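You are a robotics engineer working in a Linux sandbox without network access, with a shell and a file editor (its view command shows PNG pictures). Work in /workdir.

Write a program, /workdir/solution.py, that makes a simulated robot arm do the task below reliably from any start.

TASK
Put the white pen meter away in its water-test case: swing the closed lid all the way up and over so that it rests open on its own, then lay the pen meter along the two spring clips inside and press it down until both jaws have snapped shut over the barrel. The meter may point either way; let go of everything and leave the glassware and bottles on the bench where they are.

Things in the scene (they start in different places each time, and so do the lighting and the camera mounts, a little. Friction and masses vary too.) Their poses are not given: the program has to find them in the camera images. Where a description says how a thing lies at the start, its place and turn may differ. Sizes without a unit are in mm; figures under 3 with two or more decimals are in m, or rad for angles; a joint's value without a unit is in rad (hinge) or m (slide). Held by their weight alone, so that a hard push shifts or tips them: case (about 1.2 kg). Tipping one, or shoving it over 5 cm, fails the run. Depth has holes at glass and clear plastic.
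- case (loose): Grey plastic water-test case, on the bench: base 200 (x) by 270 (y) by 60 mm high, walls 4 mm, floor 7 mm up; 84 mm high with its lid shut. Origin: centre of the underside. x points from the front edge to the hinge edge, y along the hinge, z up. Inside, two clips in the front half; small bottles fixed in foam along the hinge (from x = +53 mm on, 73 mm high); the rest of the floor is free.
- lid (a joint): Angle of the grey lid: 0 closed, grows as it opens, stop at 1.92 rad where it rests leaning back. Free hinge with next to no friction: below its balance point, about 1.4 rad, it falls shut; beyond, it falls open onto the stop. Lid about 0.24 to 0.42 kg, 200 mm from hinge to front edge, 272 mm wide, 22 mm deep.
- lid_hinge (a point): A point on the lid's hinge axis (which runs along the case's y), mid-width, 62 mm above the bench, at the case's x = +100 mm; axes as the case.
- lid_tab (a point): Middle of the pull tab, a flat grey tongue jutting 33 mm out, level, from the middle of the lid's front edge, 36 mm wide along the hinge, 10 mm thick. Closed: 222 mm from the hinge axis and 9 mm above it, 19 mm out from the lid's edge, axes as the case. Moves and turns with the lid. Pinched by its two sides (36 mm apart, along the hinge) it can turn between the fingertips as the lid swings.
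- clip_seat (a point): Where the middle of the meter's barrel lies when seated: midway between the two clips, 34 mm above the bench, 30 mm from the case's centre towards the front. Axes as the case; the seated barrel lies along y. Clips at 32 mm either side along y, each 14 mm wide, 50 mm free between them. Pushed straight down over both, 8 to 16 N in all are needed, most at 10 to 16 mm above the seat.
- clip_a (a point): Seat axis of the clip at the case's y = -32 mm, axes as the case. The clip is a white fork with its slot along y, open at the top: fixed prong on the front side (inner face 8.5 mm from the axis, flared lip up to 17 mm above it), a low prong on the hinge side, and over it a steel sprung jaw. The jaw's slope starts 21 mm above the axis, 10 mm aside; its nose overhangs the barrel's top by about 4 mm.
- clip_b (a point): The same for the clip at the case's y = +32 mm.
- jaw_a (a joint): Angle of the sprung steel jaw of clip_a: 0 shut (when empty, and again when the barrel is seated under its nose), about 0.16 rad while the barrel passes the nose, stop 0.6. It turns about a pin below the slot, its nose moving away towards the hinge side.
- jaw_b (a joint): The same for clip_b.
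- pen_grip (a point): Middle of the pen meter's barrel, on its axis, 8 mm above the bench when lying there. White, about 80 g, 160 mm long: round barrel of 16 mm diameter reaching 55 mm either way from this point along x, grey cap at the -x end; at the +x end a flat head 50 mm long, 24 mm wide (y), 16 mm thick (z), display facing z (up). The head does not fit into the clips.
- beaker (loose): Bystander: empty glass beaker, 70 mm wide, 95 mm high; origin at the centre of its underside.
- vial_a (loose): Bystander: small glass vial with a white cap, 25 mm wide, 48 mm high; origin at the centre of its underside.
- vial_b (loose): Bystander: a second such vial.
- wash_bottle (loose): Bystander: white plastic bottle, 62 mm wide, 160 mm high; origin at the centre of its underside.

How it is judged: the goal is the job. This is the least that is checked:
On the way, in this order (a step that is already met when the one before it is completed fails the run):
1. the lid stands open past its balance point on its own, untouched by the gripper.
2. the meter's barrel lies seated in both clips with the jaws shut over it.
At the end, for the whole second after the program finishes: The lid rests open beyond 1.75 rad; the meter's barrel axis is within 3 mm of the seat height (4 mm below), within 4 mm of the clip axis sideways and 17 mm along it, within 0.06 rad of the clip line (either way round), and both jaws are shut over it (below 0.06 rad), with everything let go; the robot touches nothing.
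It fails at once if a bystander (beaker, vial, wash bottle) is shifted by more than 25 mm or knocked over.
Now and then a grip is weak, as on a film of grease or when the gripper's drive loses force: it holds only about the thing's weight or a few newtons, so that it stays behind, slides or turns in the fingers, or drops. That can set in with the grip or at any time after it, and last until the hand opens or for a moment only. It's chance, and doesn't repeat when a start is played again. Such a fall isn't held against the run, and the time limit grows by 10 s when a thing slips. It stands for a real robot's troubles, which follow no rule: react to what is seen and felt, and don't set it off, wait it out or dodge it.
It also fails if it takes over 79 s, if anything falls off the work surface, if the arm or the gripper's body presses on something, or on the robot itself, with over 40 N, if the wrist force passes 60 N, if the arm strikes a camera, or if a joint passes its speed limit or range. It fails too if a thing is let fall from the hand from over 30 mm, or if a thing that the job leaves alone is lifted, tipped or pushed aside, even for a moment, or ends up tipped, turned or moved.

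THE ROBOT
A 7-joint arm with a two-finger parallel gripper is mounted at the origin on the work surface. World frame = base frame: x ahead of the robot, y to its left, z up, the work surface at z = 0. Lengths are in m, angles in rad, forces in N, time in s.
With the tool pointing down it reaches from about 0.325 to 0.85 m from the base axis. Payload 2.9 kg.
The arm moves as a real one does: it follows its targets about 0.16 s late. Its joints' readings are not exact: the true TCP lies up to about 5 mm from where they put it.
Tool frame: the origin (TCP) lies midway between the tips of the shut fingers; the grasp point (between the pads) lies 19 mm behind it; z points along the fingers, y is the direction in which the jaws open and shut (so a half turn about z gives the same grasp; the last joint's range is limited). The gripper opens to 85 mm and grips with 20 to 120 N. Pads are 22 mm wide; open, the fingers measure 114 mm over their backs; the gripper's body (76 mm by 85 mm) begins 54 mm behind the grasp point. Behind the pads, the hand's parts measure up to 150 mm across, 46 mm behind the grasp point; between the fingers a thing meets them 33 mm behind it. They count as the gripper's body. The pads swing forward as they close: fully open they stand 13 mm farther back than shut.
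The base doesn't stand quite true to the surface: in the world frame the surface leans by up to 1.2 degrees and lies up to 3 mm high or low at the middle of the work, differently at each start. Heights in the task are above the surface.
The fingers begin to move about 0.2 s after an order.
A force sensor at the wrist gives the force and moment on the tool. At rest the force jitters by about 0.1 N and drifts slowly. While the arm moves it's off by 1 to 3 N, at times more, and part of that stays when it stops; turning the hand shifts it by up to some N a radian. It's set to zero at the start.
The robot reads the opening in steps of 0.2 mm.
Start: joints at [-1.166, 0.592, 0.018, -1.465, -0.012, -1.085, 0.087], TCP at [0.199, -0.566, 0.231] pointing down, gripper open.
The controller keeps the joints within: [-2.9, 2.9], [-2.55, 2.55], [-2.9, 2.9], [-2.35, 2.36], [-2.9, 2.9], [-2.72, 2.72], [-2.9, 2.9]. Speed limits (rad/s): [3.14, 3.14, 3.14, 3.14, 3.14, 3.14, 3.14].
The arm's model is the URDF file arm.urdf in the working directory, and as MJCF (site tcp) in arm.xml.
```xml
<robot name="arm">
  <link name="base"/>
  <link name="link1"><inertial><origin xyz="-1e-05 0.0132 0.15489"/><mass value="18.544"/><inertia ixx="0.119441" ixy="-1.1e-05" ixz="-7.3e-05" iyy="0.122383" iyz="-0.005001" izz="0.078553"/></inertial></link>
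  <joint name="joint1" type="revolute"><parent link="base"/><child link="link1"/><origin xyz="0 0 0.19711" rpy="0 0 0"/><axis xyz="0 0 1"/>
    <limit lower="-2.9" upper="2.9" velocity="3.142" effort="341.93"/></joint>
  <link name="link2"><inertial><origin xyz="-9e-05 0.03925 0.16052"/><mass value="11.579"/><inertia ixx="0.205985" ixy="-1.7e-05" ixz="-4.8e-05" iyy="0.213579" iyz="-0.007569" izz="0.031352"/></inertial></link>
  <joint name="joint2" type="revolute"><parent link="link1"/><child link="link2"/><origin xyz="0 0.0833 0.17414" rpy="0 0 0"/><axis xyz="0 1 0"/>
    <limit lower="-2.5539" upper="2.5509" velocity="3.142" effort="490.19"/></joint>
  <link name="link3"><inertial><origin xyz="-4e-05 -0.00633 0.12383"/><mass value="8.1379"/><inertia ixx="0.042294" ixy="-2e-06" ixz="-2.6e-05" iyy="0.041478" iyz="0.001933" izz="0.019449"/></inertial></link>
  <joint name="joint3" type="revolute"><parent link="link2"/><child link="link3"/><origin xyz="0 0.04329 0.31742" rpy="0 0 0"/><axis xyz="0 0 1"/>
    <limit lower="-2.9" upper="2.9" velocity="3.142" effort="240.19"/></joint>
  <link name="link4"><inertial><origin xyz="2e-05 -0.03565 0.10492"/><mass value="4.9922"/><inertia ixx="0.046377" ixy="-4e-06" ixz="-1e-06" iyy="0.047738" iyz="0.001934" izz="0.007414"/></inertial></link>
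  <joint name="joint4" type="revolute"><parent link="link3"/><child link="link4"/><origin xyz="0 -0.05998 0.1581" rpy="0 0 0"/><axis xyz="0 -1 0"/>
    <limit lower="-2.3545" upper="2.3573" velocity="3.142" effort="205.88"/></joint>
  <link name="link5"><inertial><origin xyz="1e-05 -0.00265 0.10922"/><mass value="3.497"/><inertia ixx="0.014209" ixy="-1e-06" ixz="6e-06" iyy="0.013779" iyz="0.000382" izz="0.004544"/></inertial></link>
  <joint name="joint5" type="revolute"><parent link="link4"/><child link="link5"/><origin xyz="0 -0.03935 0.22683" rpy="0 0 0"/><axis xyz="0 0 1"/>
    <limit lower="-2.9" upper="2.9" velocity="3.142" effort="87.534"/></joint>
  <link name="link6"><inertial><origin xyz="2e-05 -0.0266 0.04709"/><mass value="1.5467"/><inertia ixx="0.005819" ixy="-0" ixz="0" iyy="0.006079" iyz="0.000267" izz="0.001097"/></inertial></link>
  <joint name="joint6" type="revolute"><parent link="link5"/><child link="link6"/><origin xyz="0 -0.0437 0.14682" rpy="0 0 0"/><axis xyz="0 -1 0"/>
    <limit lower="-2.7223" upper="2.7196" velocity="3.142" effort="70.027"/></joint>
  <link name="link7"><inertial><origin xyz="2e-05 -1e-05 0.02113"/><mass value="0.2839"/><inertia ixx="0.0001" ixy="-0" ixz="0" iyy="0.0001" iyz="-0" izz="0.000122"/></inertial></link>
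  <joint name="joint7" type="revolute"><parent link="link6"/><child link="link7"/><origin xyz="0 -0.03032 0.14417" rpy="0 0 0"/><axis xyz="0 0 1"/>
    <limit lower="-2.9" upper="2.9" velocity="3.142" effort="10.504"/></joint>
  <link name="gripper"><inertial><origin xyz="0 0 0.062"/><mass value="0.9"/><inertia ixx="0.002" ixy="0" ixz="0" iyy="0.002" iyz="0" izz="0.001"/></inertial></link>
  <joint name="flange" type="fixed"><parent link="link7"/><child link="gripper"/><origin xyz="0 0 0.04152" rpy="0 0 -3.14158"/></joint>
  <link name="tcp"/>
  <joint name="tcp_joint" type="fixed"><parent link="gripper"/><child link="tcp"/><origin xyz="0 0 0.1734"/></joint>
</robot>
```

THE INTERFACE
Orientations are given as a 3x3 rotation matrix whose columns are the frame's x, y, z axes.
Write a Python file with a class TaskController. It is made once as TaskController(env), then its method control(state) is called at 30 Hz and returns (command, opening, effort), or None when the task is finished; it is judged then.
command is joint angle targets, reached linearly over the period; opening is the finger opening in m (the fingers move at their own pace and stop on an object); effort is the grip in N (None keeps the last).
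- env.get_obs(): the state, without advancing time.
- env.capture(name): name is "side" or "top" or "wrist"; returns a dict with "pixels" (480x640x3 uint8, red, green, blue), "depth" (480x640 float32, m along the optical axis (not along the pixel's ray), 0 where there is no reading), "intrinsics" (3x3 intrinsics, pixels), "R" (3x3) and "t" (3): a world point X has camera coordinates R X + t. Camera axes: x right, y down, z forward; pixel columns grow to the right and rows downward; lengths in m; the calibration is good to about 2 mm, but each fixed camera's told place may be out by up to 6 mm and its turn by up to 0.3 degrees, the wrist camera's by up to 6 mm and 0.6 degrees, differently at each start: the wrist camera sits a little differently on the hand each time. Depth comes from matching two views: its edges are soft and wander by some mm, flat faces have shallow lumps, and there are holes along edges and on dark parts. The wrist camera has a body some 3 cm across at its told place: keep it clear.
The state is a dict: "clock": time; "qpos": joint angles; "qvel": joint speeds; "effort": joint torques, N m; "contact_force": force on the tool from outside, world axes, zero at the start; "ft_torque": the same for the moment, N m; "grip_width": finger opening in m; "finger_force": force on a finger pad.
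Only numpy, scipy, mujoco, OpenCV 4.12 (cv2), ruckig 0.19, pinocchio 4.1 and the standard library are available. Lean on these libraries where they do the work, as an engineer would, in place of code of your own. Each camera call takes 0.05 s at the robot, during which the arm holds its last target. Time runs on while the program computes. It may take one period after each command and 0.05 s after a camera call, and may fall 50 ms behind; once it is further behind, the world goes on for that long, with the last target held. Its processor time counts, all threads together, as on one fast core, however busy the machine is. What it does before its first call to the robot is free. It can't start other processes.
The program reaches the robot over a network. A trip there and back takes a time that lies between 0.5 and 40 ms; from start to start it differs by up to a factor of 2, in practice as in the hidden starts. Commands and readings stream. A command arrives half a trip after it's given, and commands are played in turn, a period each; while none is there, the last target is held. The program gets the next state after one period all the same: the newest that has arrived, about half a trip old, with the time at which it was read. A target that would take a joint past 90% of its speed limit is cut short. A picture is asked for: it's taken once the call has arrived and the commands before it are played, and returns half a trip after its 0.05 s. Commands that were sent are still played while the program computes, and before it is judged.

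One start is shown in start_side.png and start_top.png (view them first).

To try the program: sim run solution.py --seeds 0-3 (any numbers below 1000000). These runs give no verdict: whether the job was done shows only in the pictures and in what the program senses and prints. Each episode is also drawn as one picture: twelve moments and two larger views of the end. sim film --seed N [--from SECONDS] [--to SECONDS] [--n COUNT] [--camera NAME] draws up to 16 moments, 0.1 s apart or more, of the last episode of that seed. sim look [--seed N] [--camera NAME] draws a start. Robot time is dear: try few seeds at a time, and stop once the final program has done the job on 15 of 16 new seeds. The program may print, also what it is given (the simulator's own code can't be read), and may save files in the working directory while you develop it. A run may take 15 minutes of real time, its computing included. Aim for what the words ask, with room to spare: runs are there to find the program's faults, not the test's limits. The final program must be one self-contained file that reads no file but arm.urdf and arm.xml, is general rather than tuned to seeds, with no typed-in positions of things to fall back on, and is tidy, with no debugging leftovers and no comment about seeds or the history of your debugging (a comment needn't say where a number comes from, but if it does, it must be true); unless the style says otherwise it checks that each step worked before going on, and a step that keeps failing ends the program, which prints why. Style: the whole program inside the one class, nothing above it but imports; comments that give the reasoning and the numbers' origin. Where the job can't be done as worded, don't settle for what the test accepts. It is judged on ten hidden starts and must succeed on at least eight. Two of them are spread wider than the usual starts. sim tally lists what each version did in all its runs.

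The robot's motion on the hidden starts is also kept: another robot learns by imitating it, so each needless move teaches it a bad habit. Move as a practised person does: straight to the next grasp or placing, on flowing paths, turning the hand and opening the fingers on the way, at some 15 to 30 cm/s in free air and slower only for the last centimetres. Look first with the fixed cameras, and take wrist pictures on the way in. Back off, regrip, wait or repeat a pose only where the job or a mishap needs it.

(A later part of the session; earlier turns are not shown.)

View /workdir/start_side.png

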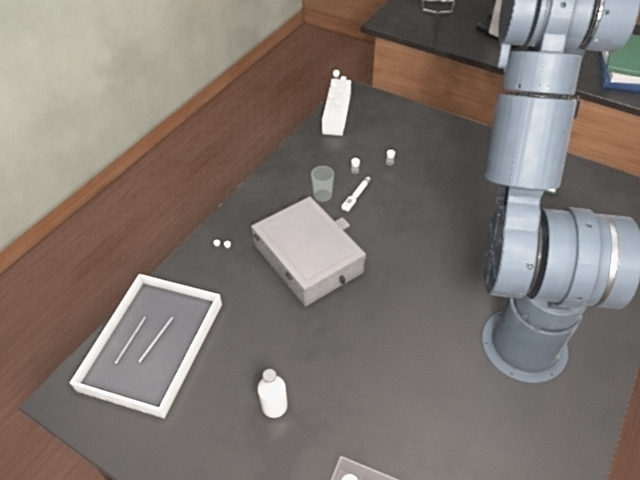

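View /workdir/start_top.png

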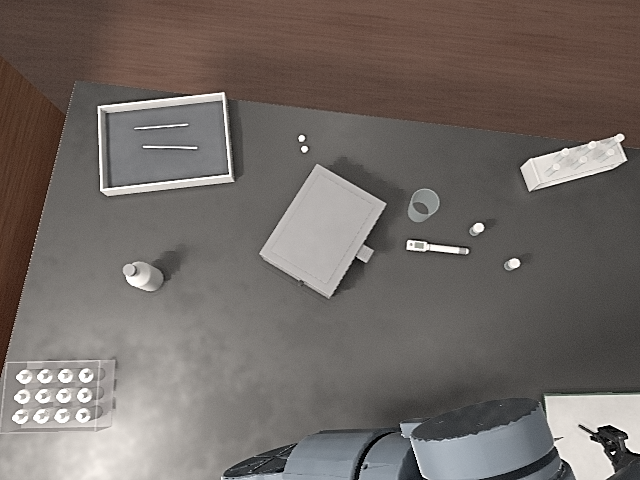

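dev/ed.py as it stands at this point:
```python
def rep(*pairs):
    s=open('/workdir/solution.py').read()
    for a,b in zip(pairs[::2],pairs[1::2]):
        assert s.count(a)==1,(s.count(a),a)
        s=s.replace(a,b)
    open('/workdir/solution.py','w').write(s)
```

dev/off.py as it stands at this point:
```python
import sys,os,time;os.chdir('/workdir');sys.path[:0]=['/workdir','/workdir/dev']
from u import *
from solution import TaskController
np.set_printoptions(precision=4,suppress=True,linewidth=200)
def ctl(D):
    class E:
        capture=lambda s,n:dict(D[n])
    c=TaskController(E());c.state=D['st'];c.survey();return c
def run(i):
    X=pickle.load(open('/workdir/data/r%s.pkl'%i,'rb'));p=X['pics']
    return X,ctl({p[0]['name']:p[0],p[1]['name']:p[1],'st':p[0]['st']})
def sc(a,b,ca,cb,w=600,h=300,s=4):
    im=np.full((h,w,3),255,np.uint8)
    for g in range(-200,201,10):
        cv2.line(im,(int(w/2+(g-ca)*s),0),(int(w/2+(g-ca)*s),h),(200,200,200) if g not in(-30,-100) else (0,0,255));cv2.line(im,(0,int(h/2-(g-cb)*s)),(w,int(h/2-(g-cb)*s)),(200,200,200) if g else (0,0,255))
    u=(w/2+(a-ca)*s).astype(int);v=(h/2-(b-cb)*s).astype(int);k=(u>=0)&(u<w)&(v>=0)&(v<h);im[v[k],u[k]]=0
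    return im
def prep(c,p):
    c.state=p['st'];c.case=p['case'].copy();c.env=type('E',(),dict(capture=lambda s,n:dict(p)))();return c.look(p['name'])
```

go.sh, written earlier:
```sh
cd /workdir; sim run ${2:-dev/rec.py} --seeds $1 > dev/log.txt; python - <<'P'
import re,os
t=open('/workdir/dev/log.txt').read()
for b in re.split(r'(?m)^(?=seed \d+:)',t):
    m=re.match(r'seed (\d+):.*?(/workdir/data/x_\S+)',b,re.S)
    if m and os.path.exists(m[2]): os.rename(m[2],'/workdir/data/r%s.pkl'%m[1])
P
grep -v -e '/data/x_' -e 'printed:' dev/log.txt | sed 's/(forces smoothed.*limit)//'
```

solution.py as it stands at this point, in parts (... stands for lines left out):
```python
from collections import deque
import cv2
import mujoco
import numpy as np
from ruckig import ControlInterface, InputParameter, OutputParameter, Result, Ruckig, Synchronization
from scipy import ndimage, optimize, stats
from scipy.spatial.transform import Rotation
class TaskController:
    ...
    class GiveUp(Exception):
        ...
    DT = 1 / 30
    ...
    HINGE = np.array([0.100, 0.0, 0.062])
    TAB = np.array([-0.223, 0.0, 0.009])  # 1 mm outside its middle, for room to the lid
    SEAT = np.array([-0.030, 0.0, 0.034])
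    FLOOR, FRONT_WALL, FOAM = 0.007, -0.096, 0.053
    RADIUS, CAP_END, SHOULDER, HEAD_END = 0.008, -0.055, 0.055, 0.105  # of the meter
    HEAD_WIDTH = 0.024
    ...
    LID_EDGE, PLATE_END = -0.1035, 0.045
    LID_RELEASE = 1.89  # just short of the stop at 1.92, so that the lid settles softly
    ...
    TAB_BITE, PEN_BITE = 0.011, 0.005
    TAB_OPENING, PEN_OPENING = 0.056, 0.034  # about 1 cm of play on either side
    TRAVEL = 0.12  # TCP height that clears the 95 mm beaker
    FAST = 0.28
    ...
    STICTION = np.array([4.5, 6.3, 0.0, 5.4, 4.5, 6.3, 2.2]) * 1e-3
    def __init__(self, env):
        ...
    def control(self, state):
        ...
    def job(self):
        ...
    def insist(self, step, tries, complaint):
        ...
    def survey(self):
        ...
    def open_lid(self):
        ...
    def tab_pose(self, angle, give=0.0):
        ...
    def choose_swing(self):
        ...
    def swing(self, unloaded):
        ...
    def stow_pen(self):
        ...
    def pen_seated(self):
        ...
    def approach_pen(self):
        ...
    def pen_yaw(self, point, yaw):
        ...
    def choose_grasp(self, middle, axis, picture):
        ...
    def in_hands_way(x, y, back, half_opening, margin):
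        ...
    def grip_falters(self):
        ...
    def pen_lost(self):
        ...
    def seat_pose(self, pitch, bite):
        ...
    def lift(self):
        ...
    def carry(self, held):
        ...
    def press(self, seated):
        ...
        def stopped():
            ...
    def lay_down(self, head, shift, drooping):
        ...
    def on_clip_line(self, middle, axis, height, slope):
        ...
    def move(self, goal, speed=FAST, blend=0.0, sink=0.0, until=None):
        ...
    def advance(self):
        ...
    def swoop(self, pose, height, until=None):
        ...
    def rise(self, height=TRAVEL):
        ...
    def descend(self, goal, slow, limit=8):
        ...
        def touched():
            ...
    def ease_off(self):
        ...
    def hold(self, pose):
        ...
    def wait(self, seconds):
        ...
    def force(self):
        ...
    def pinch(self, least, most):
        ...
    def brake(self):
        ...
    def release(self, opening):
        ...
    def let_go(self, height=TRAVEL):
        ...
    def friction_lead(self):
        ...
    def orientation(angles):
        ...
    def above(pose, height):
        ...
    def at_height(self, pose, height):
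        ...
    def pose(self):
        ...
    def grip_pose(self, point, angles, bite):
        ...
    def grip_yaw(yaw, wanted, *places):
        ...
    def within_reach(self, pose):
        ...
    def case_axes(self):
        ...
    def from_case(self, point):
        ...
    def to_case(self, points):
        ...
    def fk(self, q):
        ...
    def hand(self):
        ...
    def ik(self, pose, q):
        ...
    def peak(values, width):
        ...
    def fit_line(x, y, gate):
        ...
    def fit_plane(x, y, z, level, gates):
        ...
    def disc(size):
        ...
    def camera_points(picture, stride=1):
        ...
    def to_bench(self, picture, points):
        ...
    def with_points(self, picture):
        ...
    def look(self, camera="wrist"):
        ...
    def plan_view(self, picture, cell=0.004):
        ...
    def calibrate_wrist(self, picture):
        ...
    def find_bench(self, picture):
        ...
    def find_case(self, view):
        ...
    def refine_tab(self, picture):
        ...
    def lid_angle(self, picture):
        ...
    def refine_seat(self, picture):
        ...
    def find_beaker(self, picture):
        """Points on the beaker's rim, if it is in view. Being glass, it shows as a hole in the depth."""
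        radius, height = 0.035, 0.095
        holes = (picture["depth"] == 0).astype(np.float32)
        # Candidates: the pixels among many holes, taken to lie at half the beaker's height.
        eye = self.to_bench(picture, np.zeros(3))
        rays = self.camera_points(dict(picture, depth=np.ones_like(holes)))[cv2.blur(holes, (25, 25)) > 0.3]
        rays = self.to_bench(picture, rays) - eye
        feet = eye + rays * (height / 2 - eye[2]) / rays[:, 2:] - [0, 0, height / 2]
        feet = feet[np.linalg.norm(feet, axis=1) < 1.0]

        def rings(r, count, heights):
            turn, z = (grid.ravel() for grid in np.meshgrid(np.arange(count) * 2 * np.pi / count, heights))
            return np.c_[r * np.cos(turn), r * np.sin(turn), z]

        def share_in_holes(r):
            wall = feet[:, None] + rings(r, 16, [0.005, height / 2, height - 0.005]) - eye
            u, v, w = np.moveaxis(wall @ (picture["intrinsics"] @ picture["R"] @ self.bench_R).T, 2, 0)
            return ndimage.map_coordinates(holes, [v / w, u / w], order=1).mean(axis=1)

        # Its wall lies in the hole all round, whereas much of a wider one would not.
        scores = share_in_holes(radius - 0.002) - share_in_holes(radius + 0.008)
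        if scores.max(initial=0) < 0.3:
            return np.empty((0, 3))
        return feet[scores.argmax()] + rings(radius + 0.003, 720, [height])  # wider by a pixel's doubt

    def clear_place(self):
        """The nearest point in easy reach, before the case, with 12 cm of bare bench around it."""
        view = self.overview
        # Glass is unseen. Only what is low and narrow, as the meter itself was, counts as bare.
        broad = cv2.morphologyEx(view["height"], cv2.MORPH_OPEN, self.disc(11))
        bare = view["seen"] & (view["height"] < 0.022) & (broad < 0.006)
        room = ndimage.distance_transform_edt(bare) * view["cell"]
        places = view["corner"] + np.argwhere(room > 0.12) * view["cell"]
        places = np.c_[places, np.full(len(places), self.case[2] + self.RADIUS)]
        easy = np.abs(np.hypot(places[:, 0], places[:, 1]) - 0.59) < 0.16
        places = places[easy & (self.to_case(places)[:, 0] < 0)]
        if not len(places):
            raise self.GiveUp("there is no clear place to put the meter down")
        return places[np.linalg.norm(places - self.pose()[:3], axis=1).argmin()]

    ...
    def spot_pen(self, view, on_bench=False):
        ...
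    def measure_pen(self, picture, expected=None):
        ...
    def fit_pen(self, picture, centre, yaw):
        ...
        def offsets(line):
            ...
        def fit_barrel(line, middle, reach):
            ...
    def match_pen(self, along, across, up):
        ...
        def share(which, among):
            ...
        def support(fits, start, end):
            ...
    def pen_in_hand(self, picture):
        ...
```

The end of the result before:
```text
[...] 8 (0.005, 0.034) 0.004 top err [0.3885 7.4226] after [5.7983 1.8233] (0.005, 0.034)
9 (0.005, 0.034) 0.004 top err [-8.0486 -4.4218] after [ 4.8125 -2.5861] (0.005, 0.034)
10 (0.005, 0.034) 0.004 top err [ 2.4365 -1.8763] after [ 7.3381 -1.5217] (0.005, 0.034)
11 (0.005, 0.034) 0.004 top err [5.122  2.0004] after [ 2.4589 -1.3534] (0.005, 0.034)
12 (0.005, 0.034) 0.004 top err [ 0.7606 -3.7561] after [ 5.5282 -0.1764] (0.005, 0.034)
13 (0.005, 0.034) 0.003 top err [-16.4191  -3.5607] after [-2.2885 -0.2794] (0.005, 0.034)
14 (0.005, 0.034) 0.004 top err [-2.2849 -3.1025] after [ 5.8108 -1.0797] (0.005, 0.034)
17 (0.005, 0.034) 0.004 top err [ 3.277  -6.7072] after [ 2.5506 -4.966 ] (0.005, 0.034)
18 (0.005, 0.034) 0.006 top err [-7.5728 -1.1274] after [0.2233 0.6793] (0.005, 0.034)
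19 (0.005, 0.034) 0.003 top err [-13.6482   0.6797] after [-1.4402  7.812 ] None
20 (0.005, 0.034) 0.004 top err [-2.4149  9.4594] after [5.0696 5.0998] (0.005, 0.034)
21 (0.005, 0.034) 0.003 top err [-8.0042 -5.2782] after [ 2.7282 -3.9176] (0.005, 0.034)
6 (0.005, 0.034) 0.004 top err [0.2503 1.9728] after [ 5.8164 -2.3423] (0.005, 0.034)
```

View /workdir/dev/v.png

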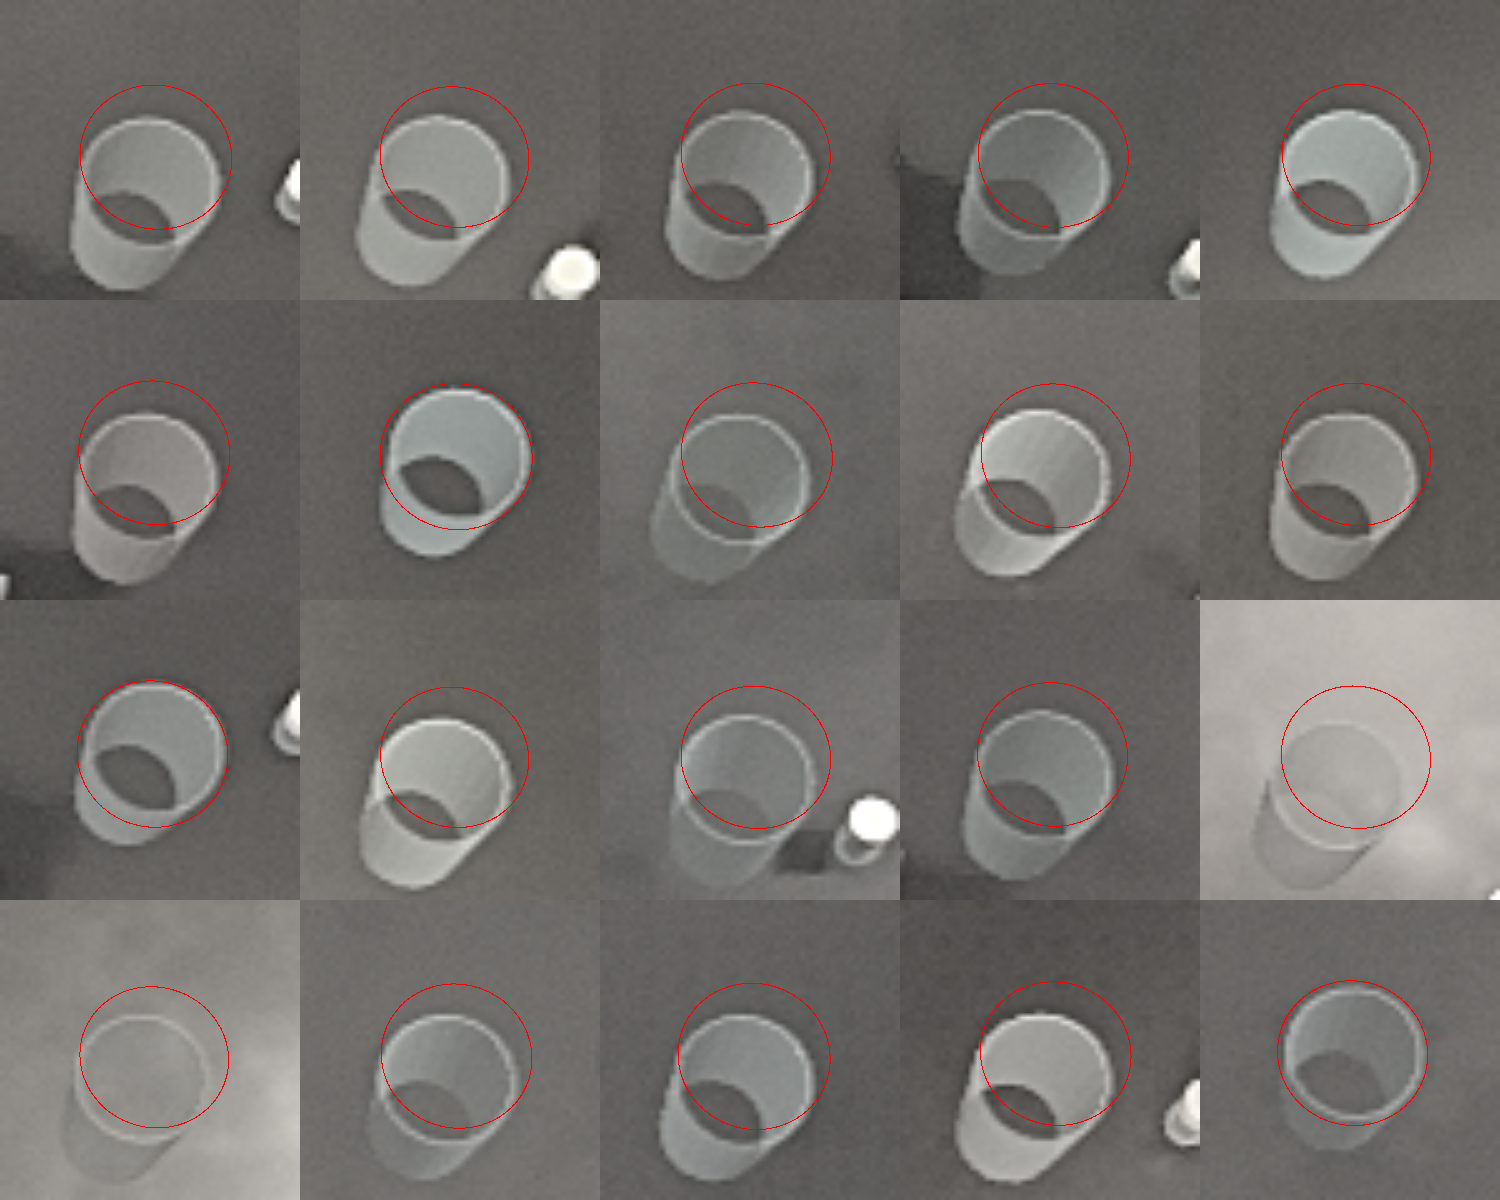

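```bash
cd /workdir; python - <<'E'
import sys;sys.path.insert(0,'dev')
from ed import rep
rep('''whereas much of a wider one would not.
        scores = share_in_holes(radius - 0.002) - share_in_holes(radius + 0.008)
        if scores.max(initial=0) < 0.3:''','''whereas one twice as wide would lie outside.
        scores = share_in_holes(radius - 0.002) - share_in_holes(2 * radius) / 2
        if scores.max(initial=0) < 0.6:''',"(25, 25)) > 0.3]","(25, 25)) > 0.45]")
from off import *
src=open('solution.py').read().replace("        if scores.max(initial=0) < 0.6:","        self.sc=scores.max(),scores[np.linalg.norm(feet-feet[scores.argmax()],axis=1)>.06].max(initial=0),len(feet)\n        if scores.max(initial=0) < 0.6:")
import off;ns={};exec(src,ns);off.TaskController=ns['TaskController'];T=[]
for i in range(20):
    D=load(i);c=ctl(D);t=time.time();c.find_beaker(D['top']);t=time.time()-t;p=D['top']
    pr=lambda X:(lambda u:u[:,:2]/u[:,2:])(((X@c.bench_R.T+c.bench_p)@p['R'].T+p['t'])@p['intrinsics'].T)
    u=pr(c.beaker_rim);o=u.mean(0).astype(int)-30;m=pr(c.beaker_rim-[0,0,.0475]).mean(0).round().astype(int)
    print(i,np.array(c.sc),c.beaker_rim.mean(0),'%.3f'%t,cv2.blur((p['depth']==0)*1.,(25,25))[m[1],m[0]].round(2))
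    im=cv2.resize(p['pixels'][o[1]:o[1]+60,o[0]:o[0]+60,::-1],None,fx=4,fy=4);cv2.polylines(im,[((u-o+.5)*4).astype(np.int32)],True,(0,0,255));T.append(im)
cv2.imwrite('dev/v.png',np.vstack([np.hstack(T[i:i+5]) for i in range(0,20,5)]))
E
sh dev/go.sh 2008; sim tally | tail -1;  a=$(sim film --seed 2008 --from 9.4 --to 17 --n 16 --camera wrist | awk '{print $2}'); cp $a dev/b.png
```

View /workdir/dev/v.png

View /workdir/dev/b.png

```text
0 [   0.7215    0.6457 5263.    ] [ 0.7423 -0.1753  0.095 ] 0.027 0.71
1 [   0.7457    0.6727 4787.    ] [ 0.7459 -0.2371  0.095 ] 0.027 0.75
2 [   0.749    0.648 3489.   ] [ 0.7089 -0.1804  0.095 ] 0.019 0.71
3 [   0.746     0.6851 4538.    ] [ 0.7235 -0.1904  0.095 ] 0.026 0.69
4 [   0.7376    0.6644 4598.    ] [ 0.7288 -0.1468  0.095 ] 0.027 0.69
5 [   0.7095    0.6433 3611.    ] [ 0.7147 -0.1621  0.095 ] 0.021 0.68
6 [   0.7525    0.6628 5384.    ] [ 0.7208 -0.1795  0.095 ] 0.029 0.67
7 [   0.7294    0.6617 4916.    ] [ 0.7232 -0.2123  0.095 ] 0.033 0.73
8 [   0.7355    0.6691 4999.    ] [ 0.7281 -0.2124  0.095 ] 0.032 0.72
9 [   0.733     0.6824 4644.    ] [ 0.717  -0.1833  0.095 ] 0.027 0.7
10 [   0.7129    0.6562 4654.    ] [ 0.6926 -0.1785  0.095 ] 0.027 0.64
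11 [   0.7134    0.6546 4798.    ] [ 0.7654 -0.2068  0.095 ] 0.027 0.75
12 [   0.7311    0.6316 4501.    ] [ 0.7467 -0.1784  0.095 ] 0.024 0.72
13 [   0.7408    0.6494 5005.    ] [ 0.7499 -0.1887  0.095 ] 0.026 0.71
14 [   0.7206    0.6616 5244.    ] [ 0.7896 -0.2318  0.095 ] 0.030 0.74
15 [   0.7344    0.6748 4976.    ] [ 0.7581 -0.1907  0.095 ] 0.027 0.75
16 [   0.7355    0.6563 4818.    ] [ 0.7056 -0.1638  0.095 ] 0.026 0.67
17 [   0.7238    0.6495 5089.    ] [ 0.7069 -0.1798  0.095 ] 0.025 0.68
18 [   0.7228    0.6434 4456.    ] [ 0.7567 -0.2372  0.095 ] 0.023 0.74
19 [   0.7422    0.6683 4724.    ] [ 0.6979 -0.1326  0.095 ] 0.024 0.63
seed 2008: ran (23.81 s, 0.05 s of it while the program computed)
  peaks : {'wrist_N': 9.58, 'joint_speed': 0.36}
    lid 1.86 [np.float64(0.0), np.float64(0.0)] -3.1
    pen [-214.8  -67.5  -27.2 -859.7 -510.8   -2.4]
    grasp (0.08, 0.041999999999999996)
    held [-21.1   5.2]
    15.2 s: the meter lay where its middle could not be gripped.
    pen [ -258.6   -42.8   -27.2 -1000.      0.8    -1.9]
    pen [ -260.3   -43.7   -27.  -1000.     -2.8     2.9]
    grasp (0.005, 0.034)
    held [-0.1  5.1]
    held [-1.3  5.1]
    seat True [-3.4  0.  -0.7  1.6]
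    seat True [ 0.3 -0.  -0.1  2.6]
    pen [   0.9    5.     0.1    5.2 -999.9  -11.5]
    Done: the lid rests open and the meter is seated.
seed 2008 drawn, picture: /workdir/pics/film_79_2008.png
1 run
The program as it stands hasn't run.
```

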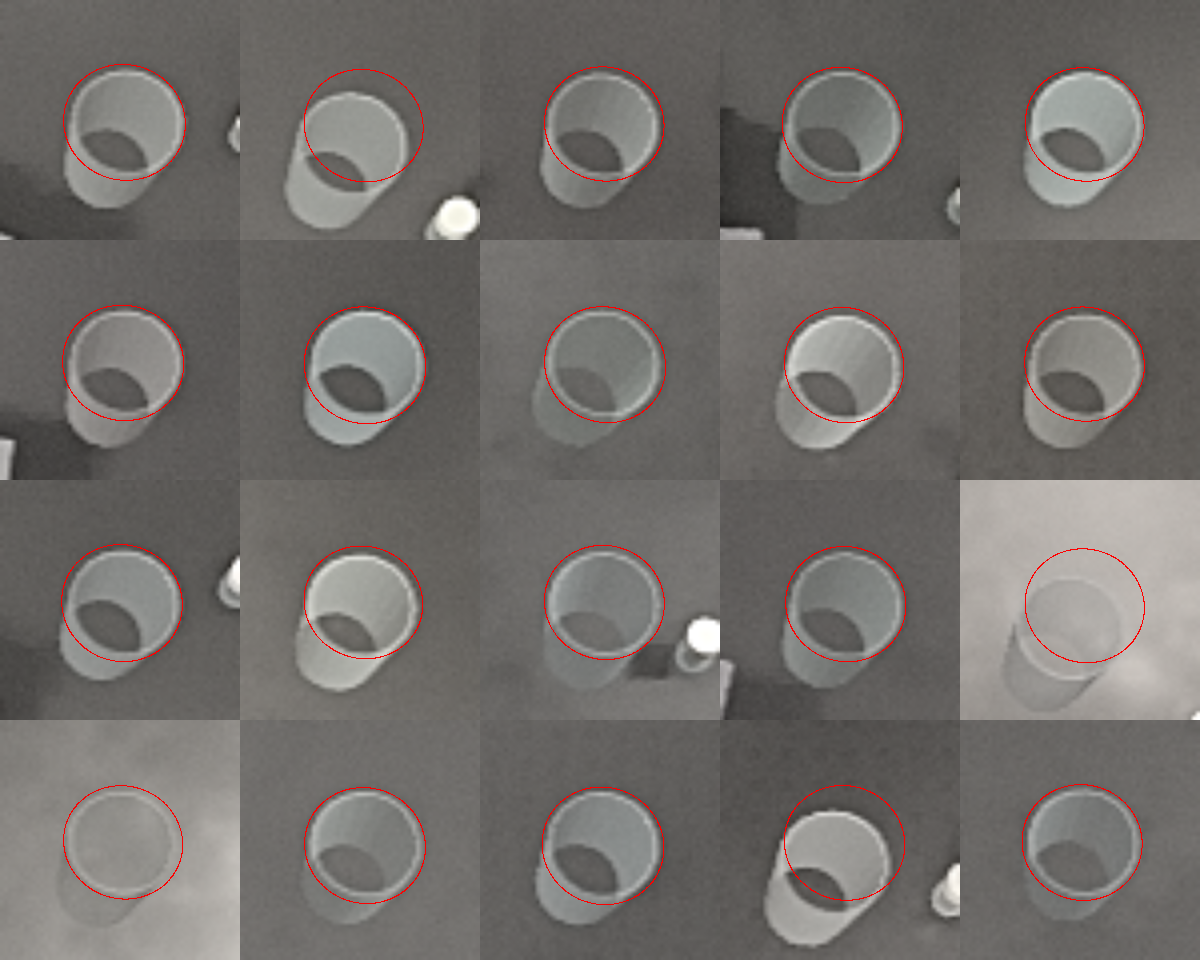

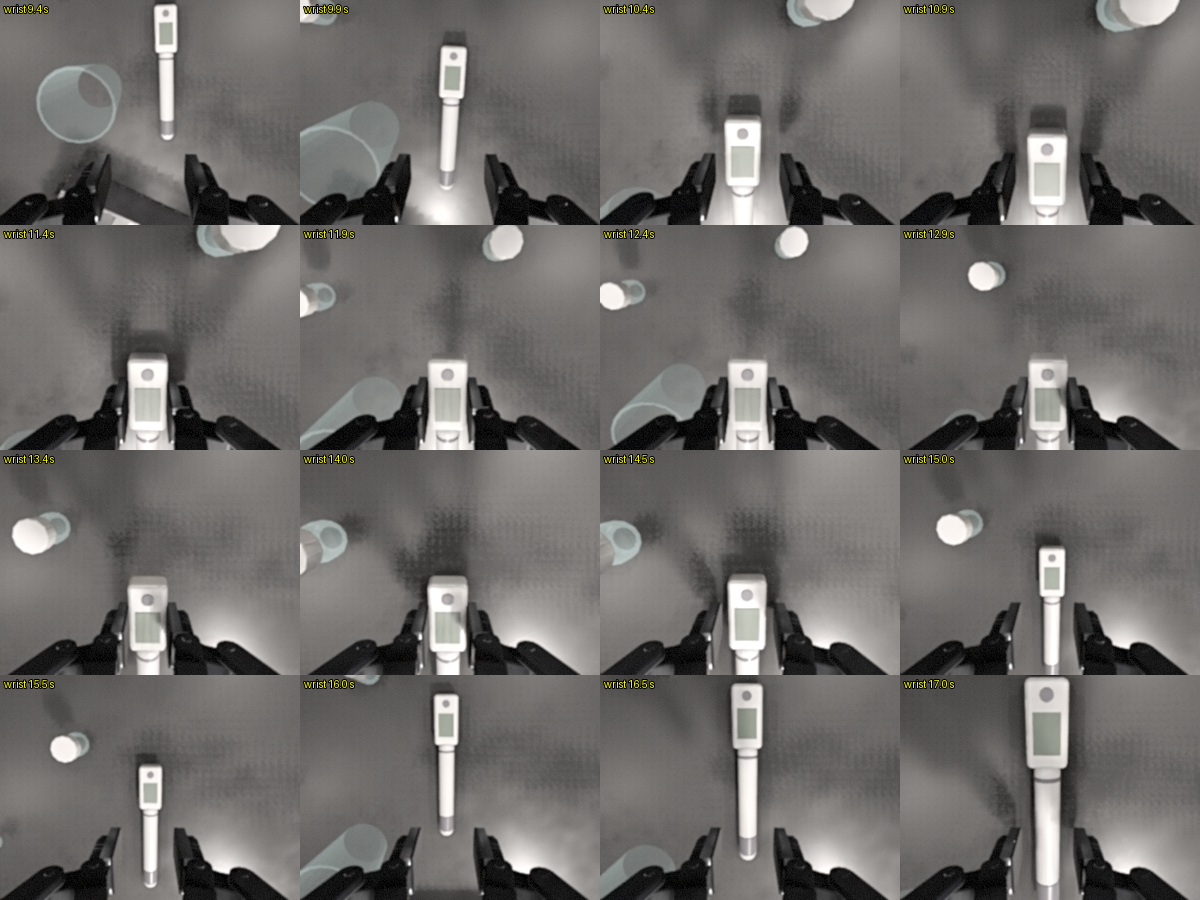

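```bash
cd /workdir; python - <<'E'
import sys;sys.path.insert(0,'dev')
from ed import rep
rep('''share_in_holes(2 * radius) / 2''','''share_in_holes(2 * radius)''',
'''        holes = (picture["depth"] == 0).astype(np.float32)
''','''        # Closing fills the patch of bench that shows through its mouth.
        holes = cv2.morphologyEx((picture["depth"] == 0).astype(np.uint8), cv2.MORPH_OPEN, self.disc(3))
        holes = cv2.morphologyEx(holes, cv2.MORPH_CLOSE, self.disc(19)).astype(np.float32)
''',"(25, 25)) > 0.45]","(25, 25)) > 0.55]","with 12 cm of bare","with 14 cm of bare","room > 0.12","room > 0.14")
from off import *
src=open('solution.py').read().replace("        if scores.max(initial=0) < 0.6:","        self.sc=scores.max(),scores[np.linalg.norm(feet-feet[scores.argmax()],axis=1)>.06].max(initial=0),len(feet)\n        if scores.max(initial=0) < 0.6:")
import off;ns={};exec(src,ns);off.TaskController=ns['TaskController'];T=[]
for i in range(20):
    D=load(i);c=ctl(D);t=time.time();c.find_beaker(D['top']);t=time.time()-t;p=D['top']
    pr=lambda X:(lambda u:u[:,:2]/u[:,2:])(((X@c.bench_R.T+c.bench_p)@p['R'].T+p['t'])@p['intrinsics'].T)
    u=pr(c.beaker_rim);o=u.mean(0).astype(int)-30;c.plan.current_position=[*c.pen_spot[0],0,0,0]
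    print(i,np.array(c.sc),'%.3f'%t,'clear place %.3f away'%np.linalg.norm(c.clear_place()-c.pen_spot[0]))
    im=cv2.resize(p['pixels'][o[1]:o[1]+60,o[0]:o[0]+60,::-1],None,fx=4,fy=4);cv2.polylines(im,[((u-o+.5)*4).astype(np.int32)],True,(0,0,255));T.append(im)
cv2.imwrite('dev/v.png',np.vstack([np.hstack(T[i:i+5]) for i in range(0,20,5)]))
E
sim tally | tail -3
```

View /workdir/dev/v.png

```text
0 [    0.7683     0.5276 10494.    ] 0.066 clear place 0.002 away
1 [   0.7885    0.55   9854.    ] 0.060 clear place 0.068 away
2 [   0.8029    0.7059 9088.    ] 0.060 clear place 0.004 away
3 [    0.8152     0.6684 10578.    ] 0.061 clear place 0.021 away
4 [   0.7903    0.5901 9228.    ] 0.055 clear place 0.084 away
5 [   0.7732    0.6194 8728.    ] 0.049 clear place 0.017 away
6 [    0.7941     0.5473 10743.    ] 0.067 clear place 0.023 away
7 [   0.7688    0.6553 9873.    ] 0.056 clear place 0.002 away
8 [    0.793      0.6752 10971.    ] 0.070 clear place 0.000 away
9 [    0.7903     0.645  10649.    ] 0.061 clear place 0.005 away
10 [    0.792      0.7379 10564.    ] 0.072 clear place 0.004 away
11 [    0.7606     0.6866 11044.    ] 0.066 clear place 0.005 away
12 [   0.7949    0.7061 9796.    ] 0.056 clear place 0.002 away
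13 [    0.795      0.6875 10684.    ] 0.061 clear place 0.017 away
14 [    0.7633     0.6939 12061.    ] 0.069 clear place 0.094 away
15 [    0.7699     0.6409 10008.    ] 0.060 clear place 0.005 away
16 [    0.7858     0.6452 10217.    ] 0.065 clear place 0.006 away
17 [    0.7952     0.5429 10032.    ] 0.067 clear place 0.074 away
18 [   0.77      0.6865 9720.    ] 0.056 clear place 0.017 away
19 [   0.7812    0.5525 9790.    ] 0.055 clear place 0.004 away
version 19, dev/rec.py: 2 runs, on seeds 1002,2008; peak wrist force 42 N, highest fall 2 mm, largest shift of a thing to be left alone 0 mm
version 20, solution.py: 17 runs, on seeds 1002,2000-2015; peak wrist force 18 N, highest fall 6 mm, largest shift of a thing to be left alone 15 mm
The program as it stands hasn't run.
```

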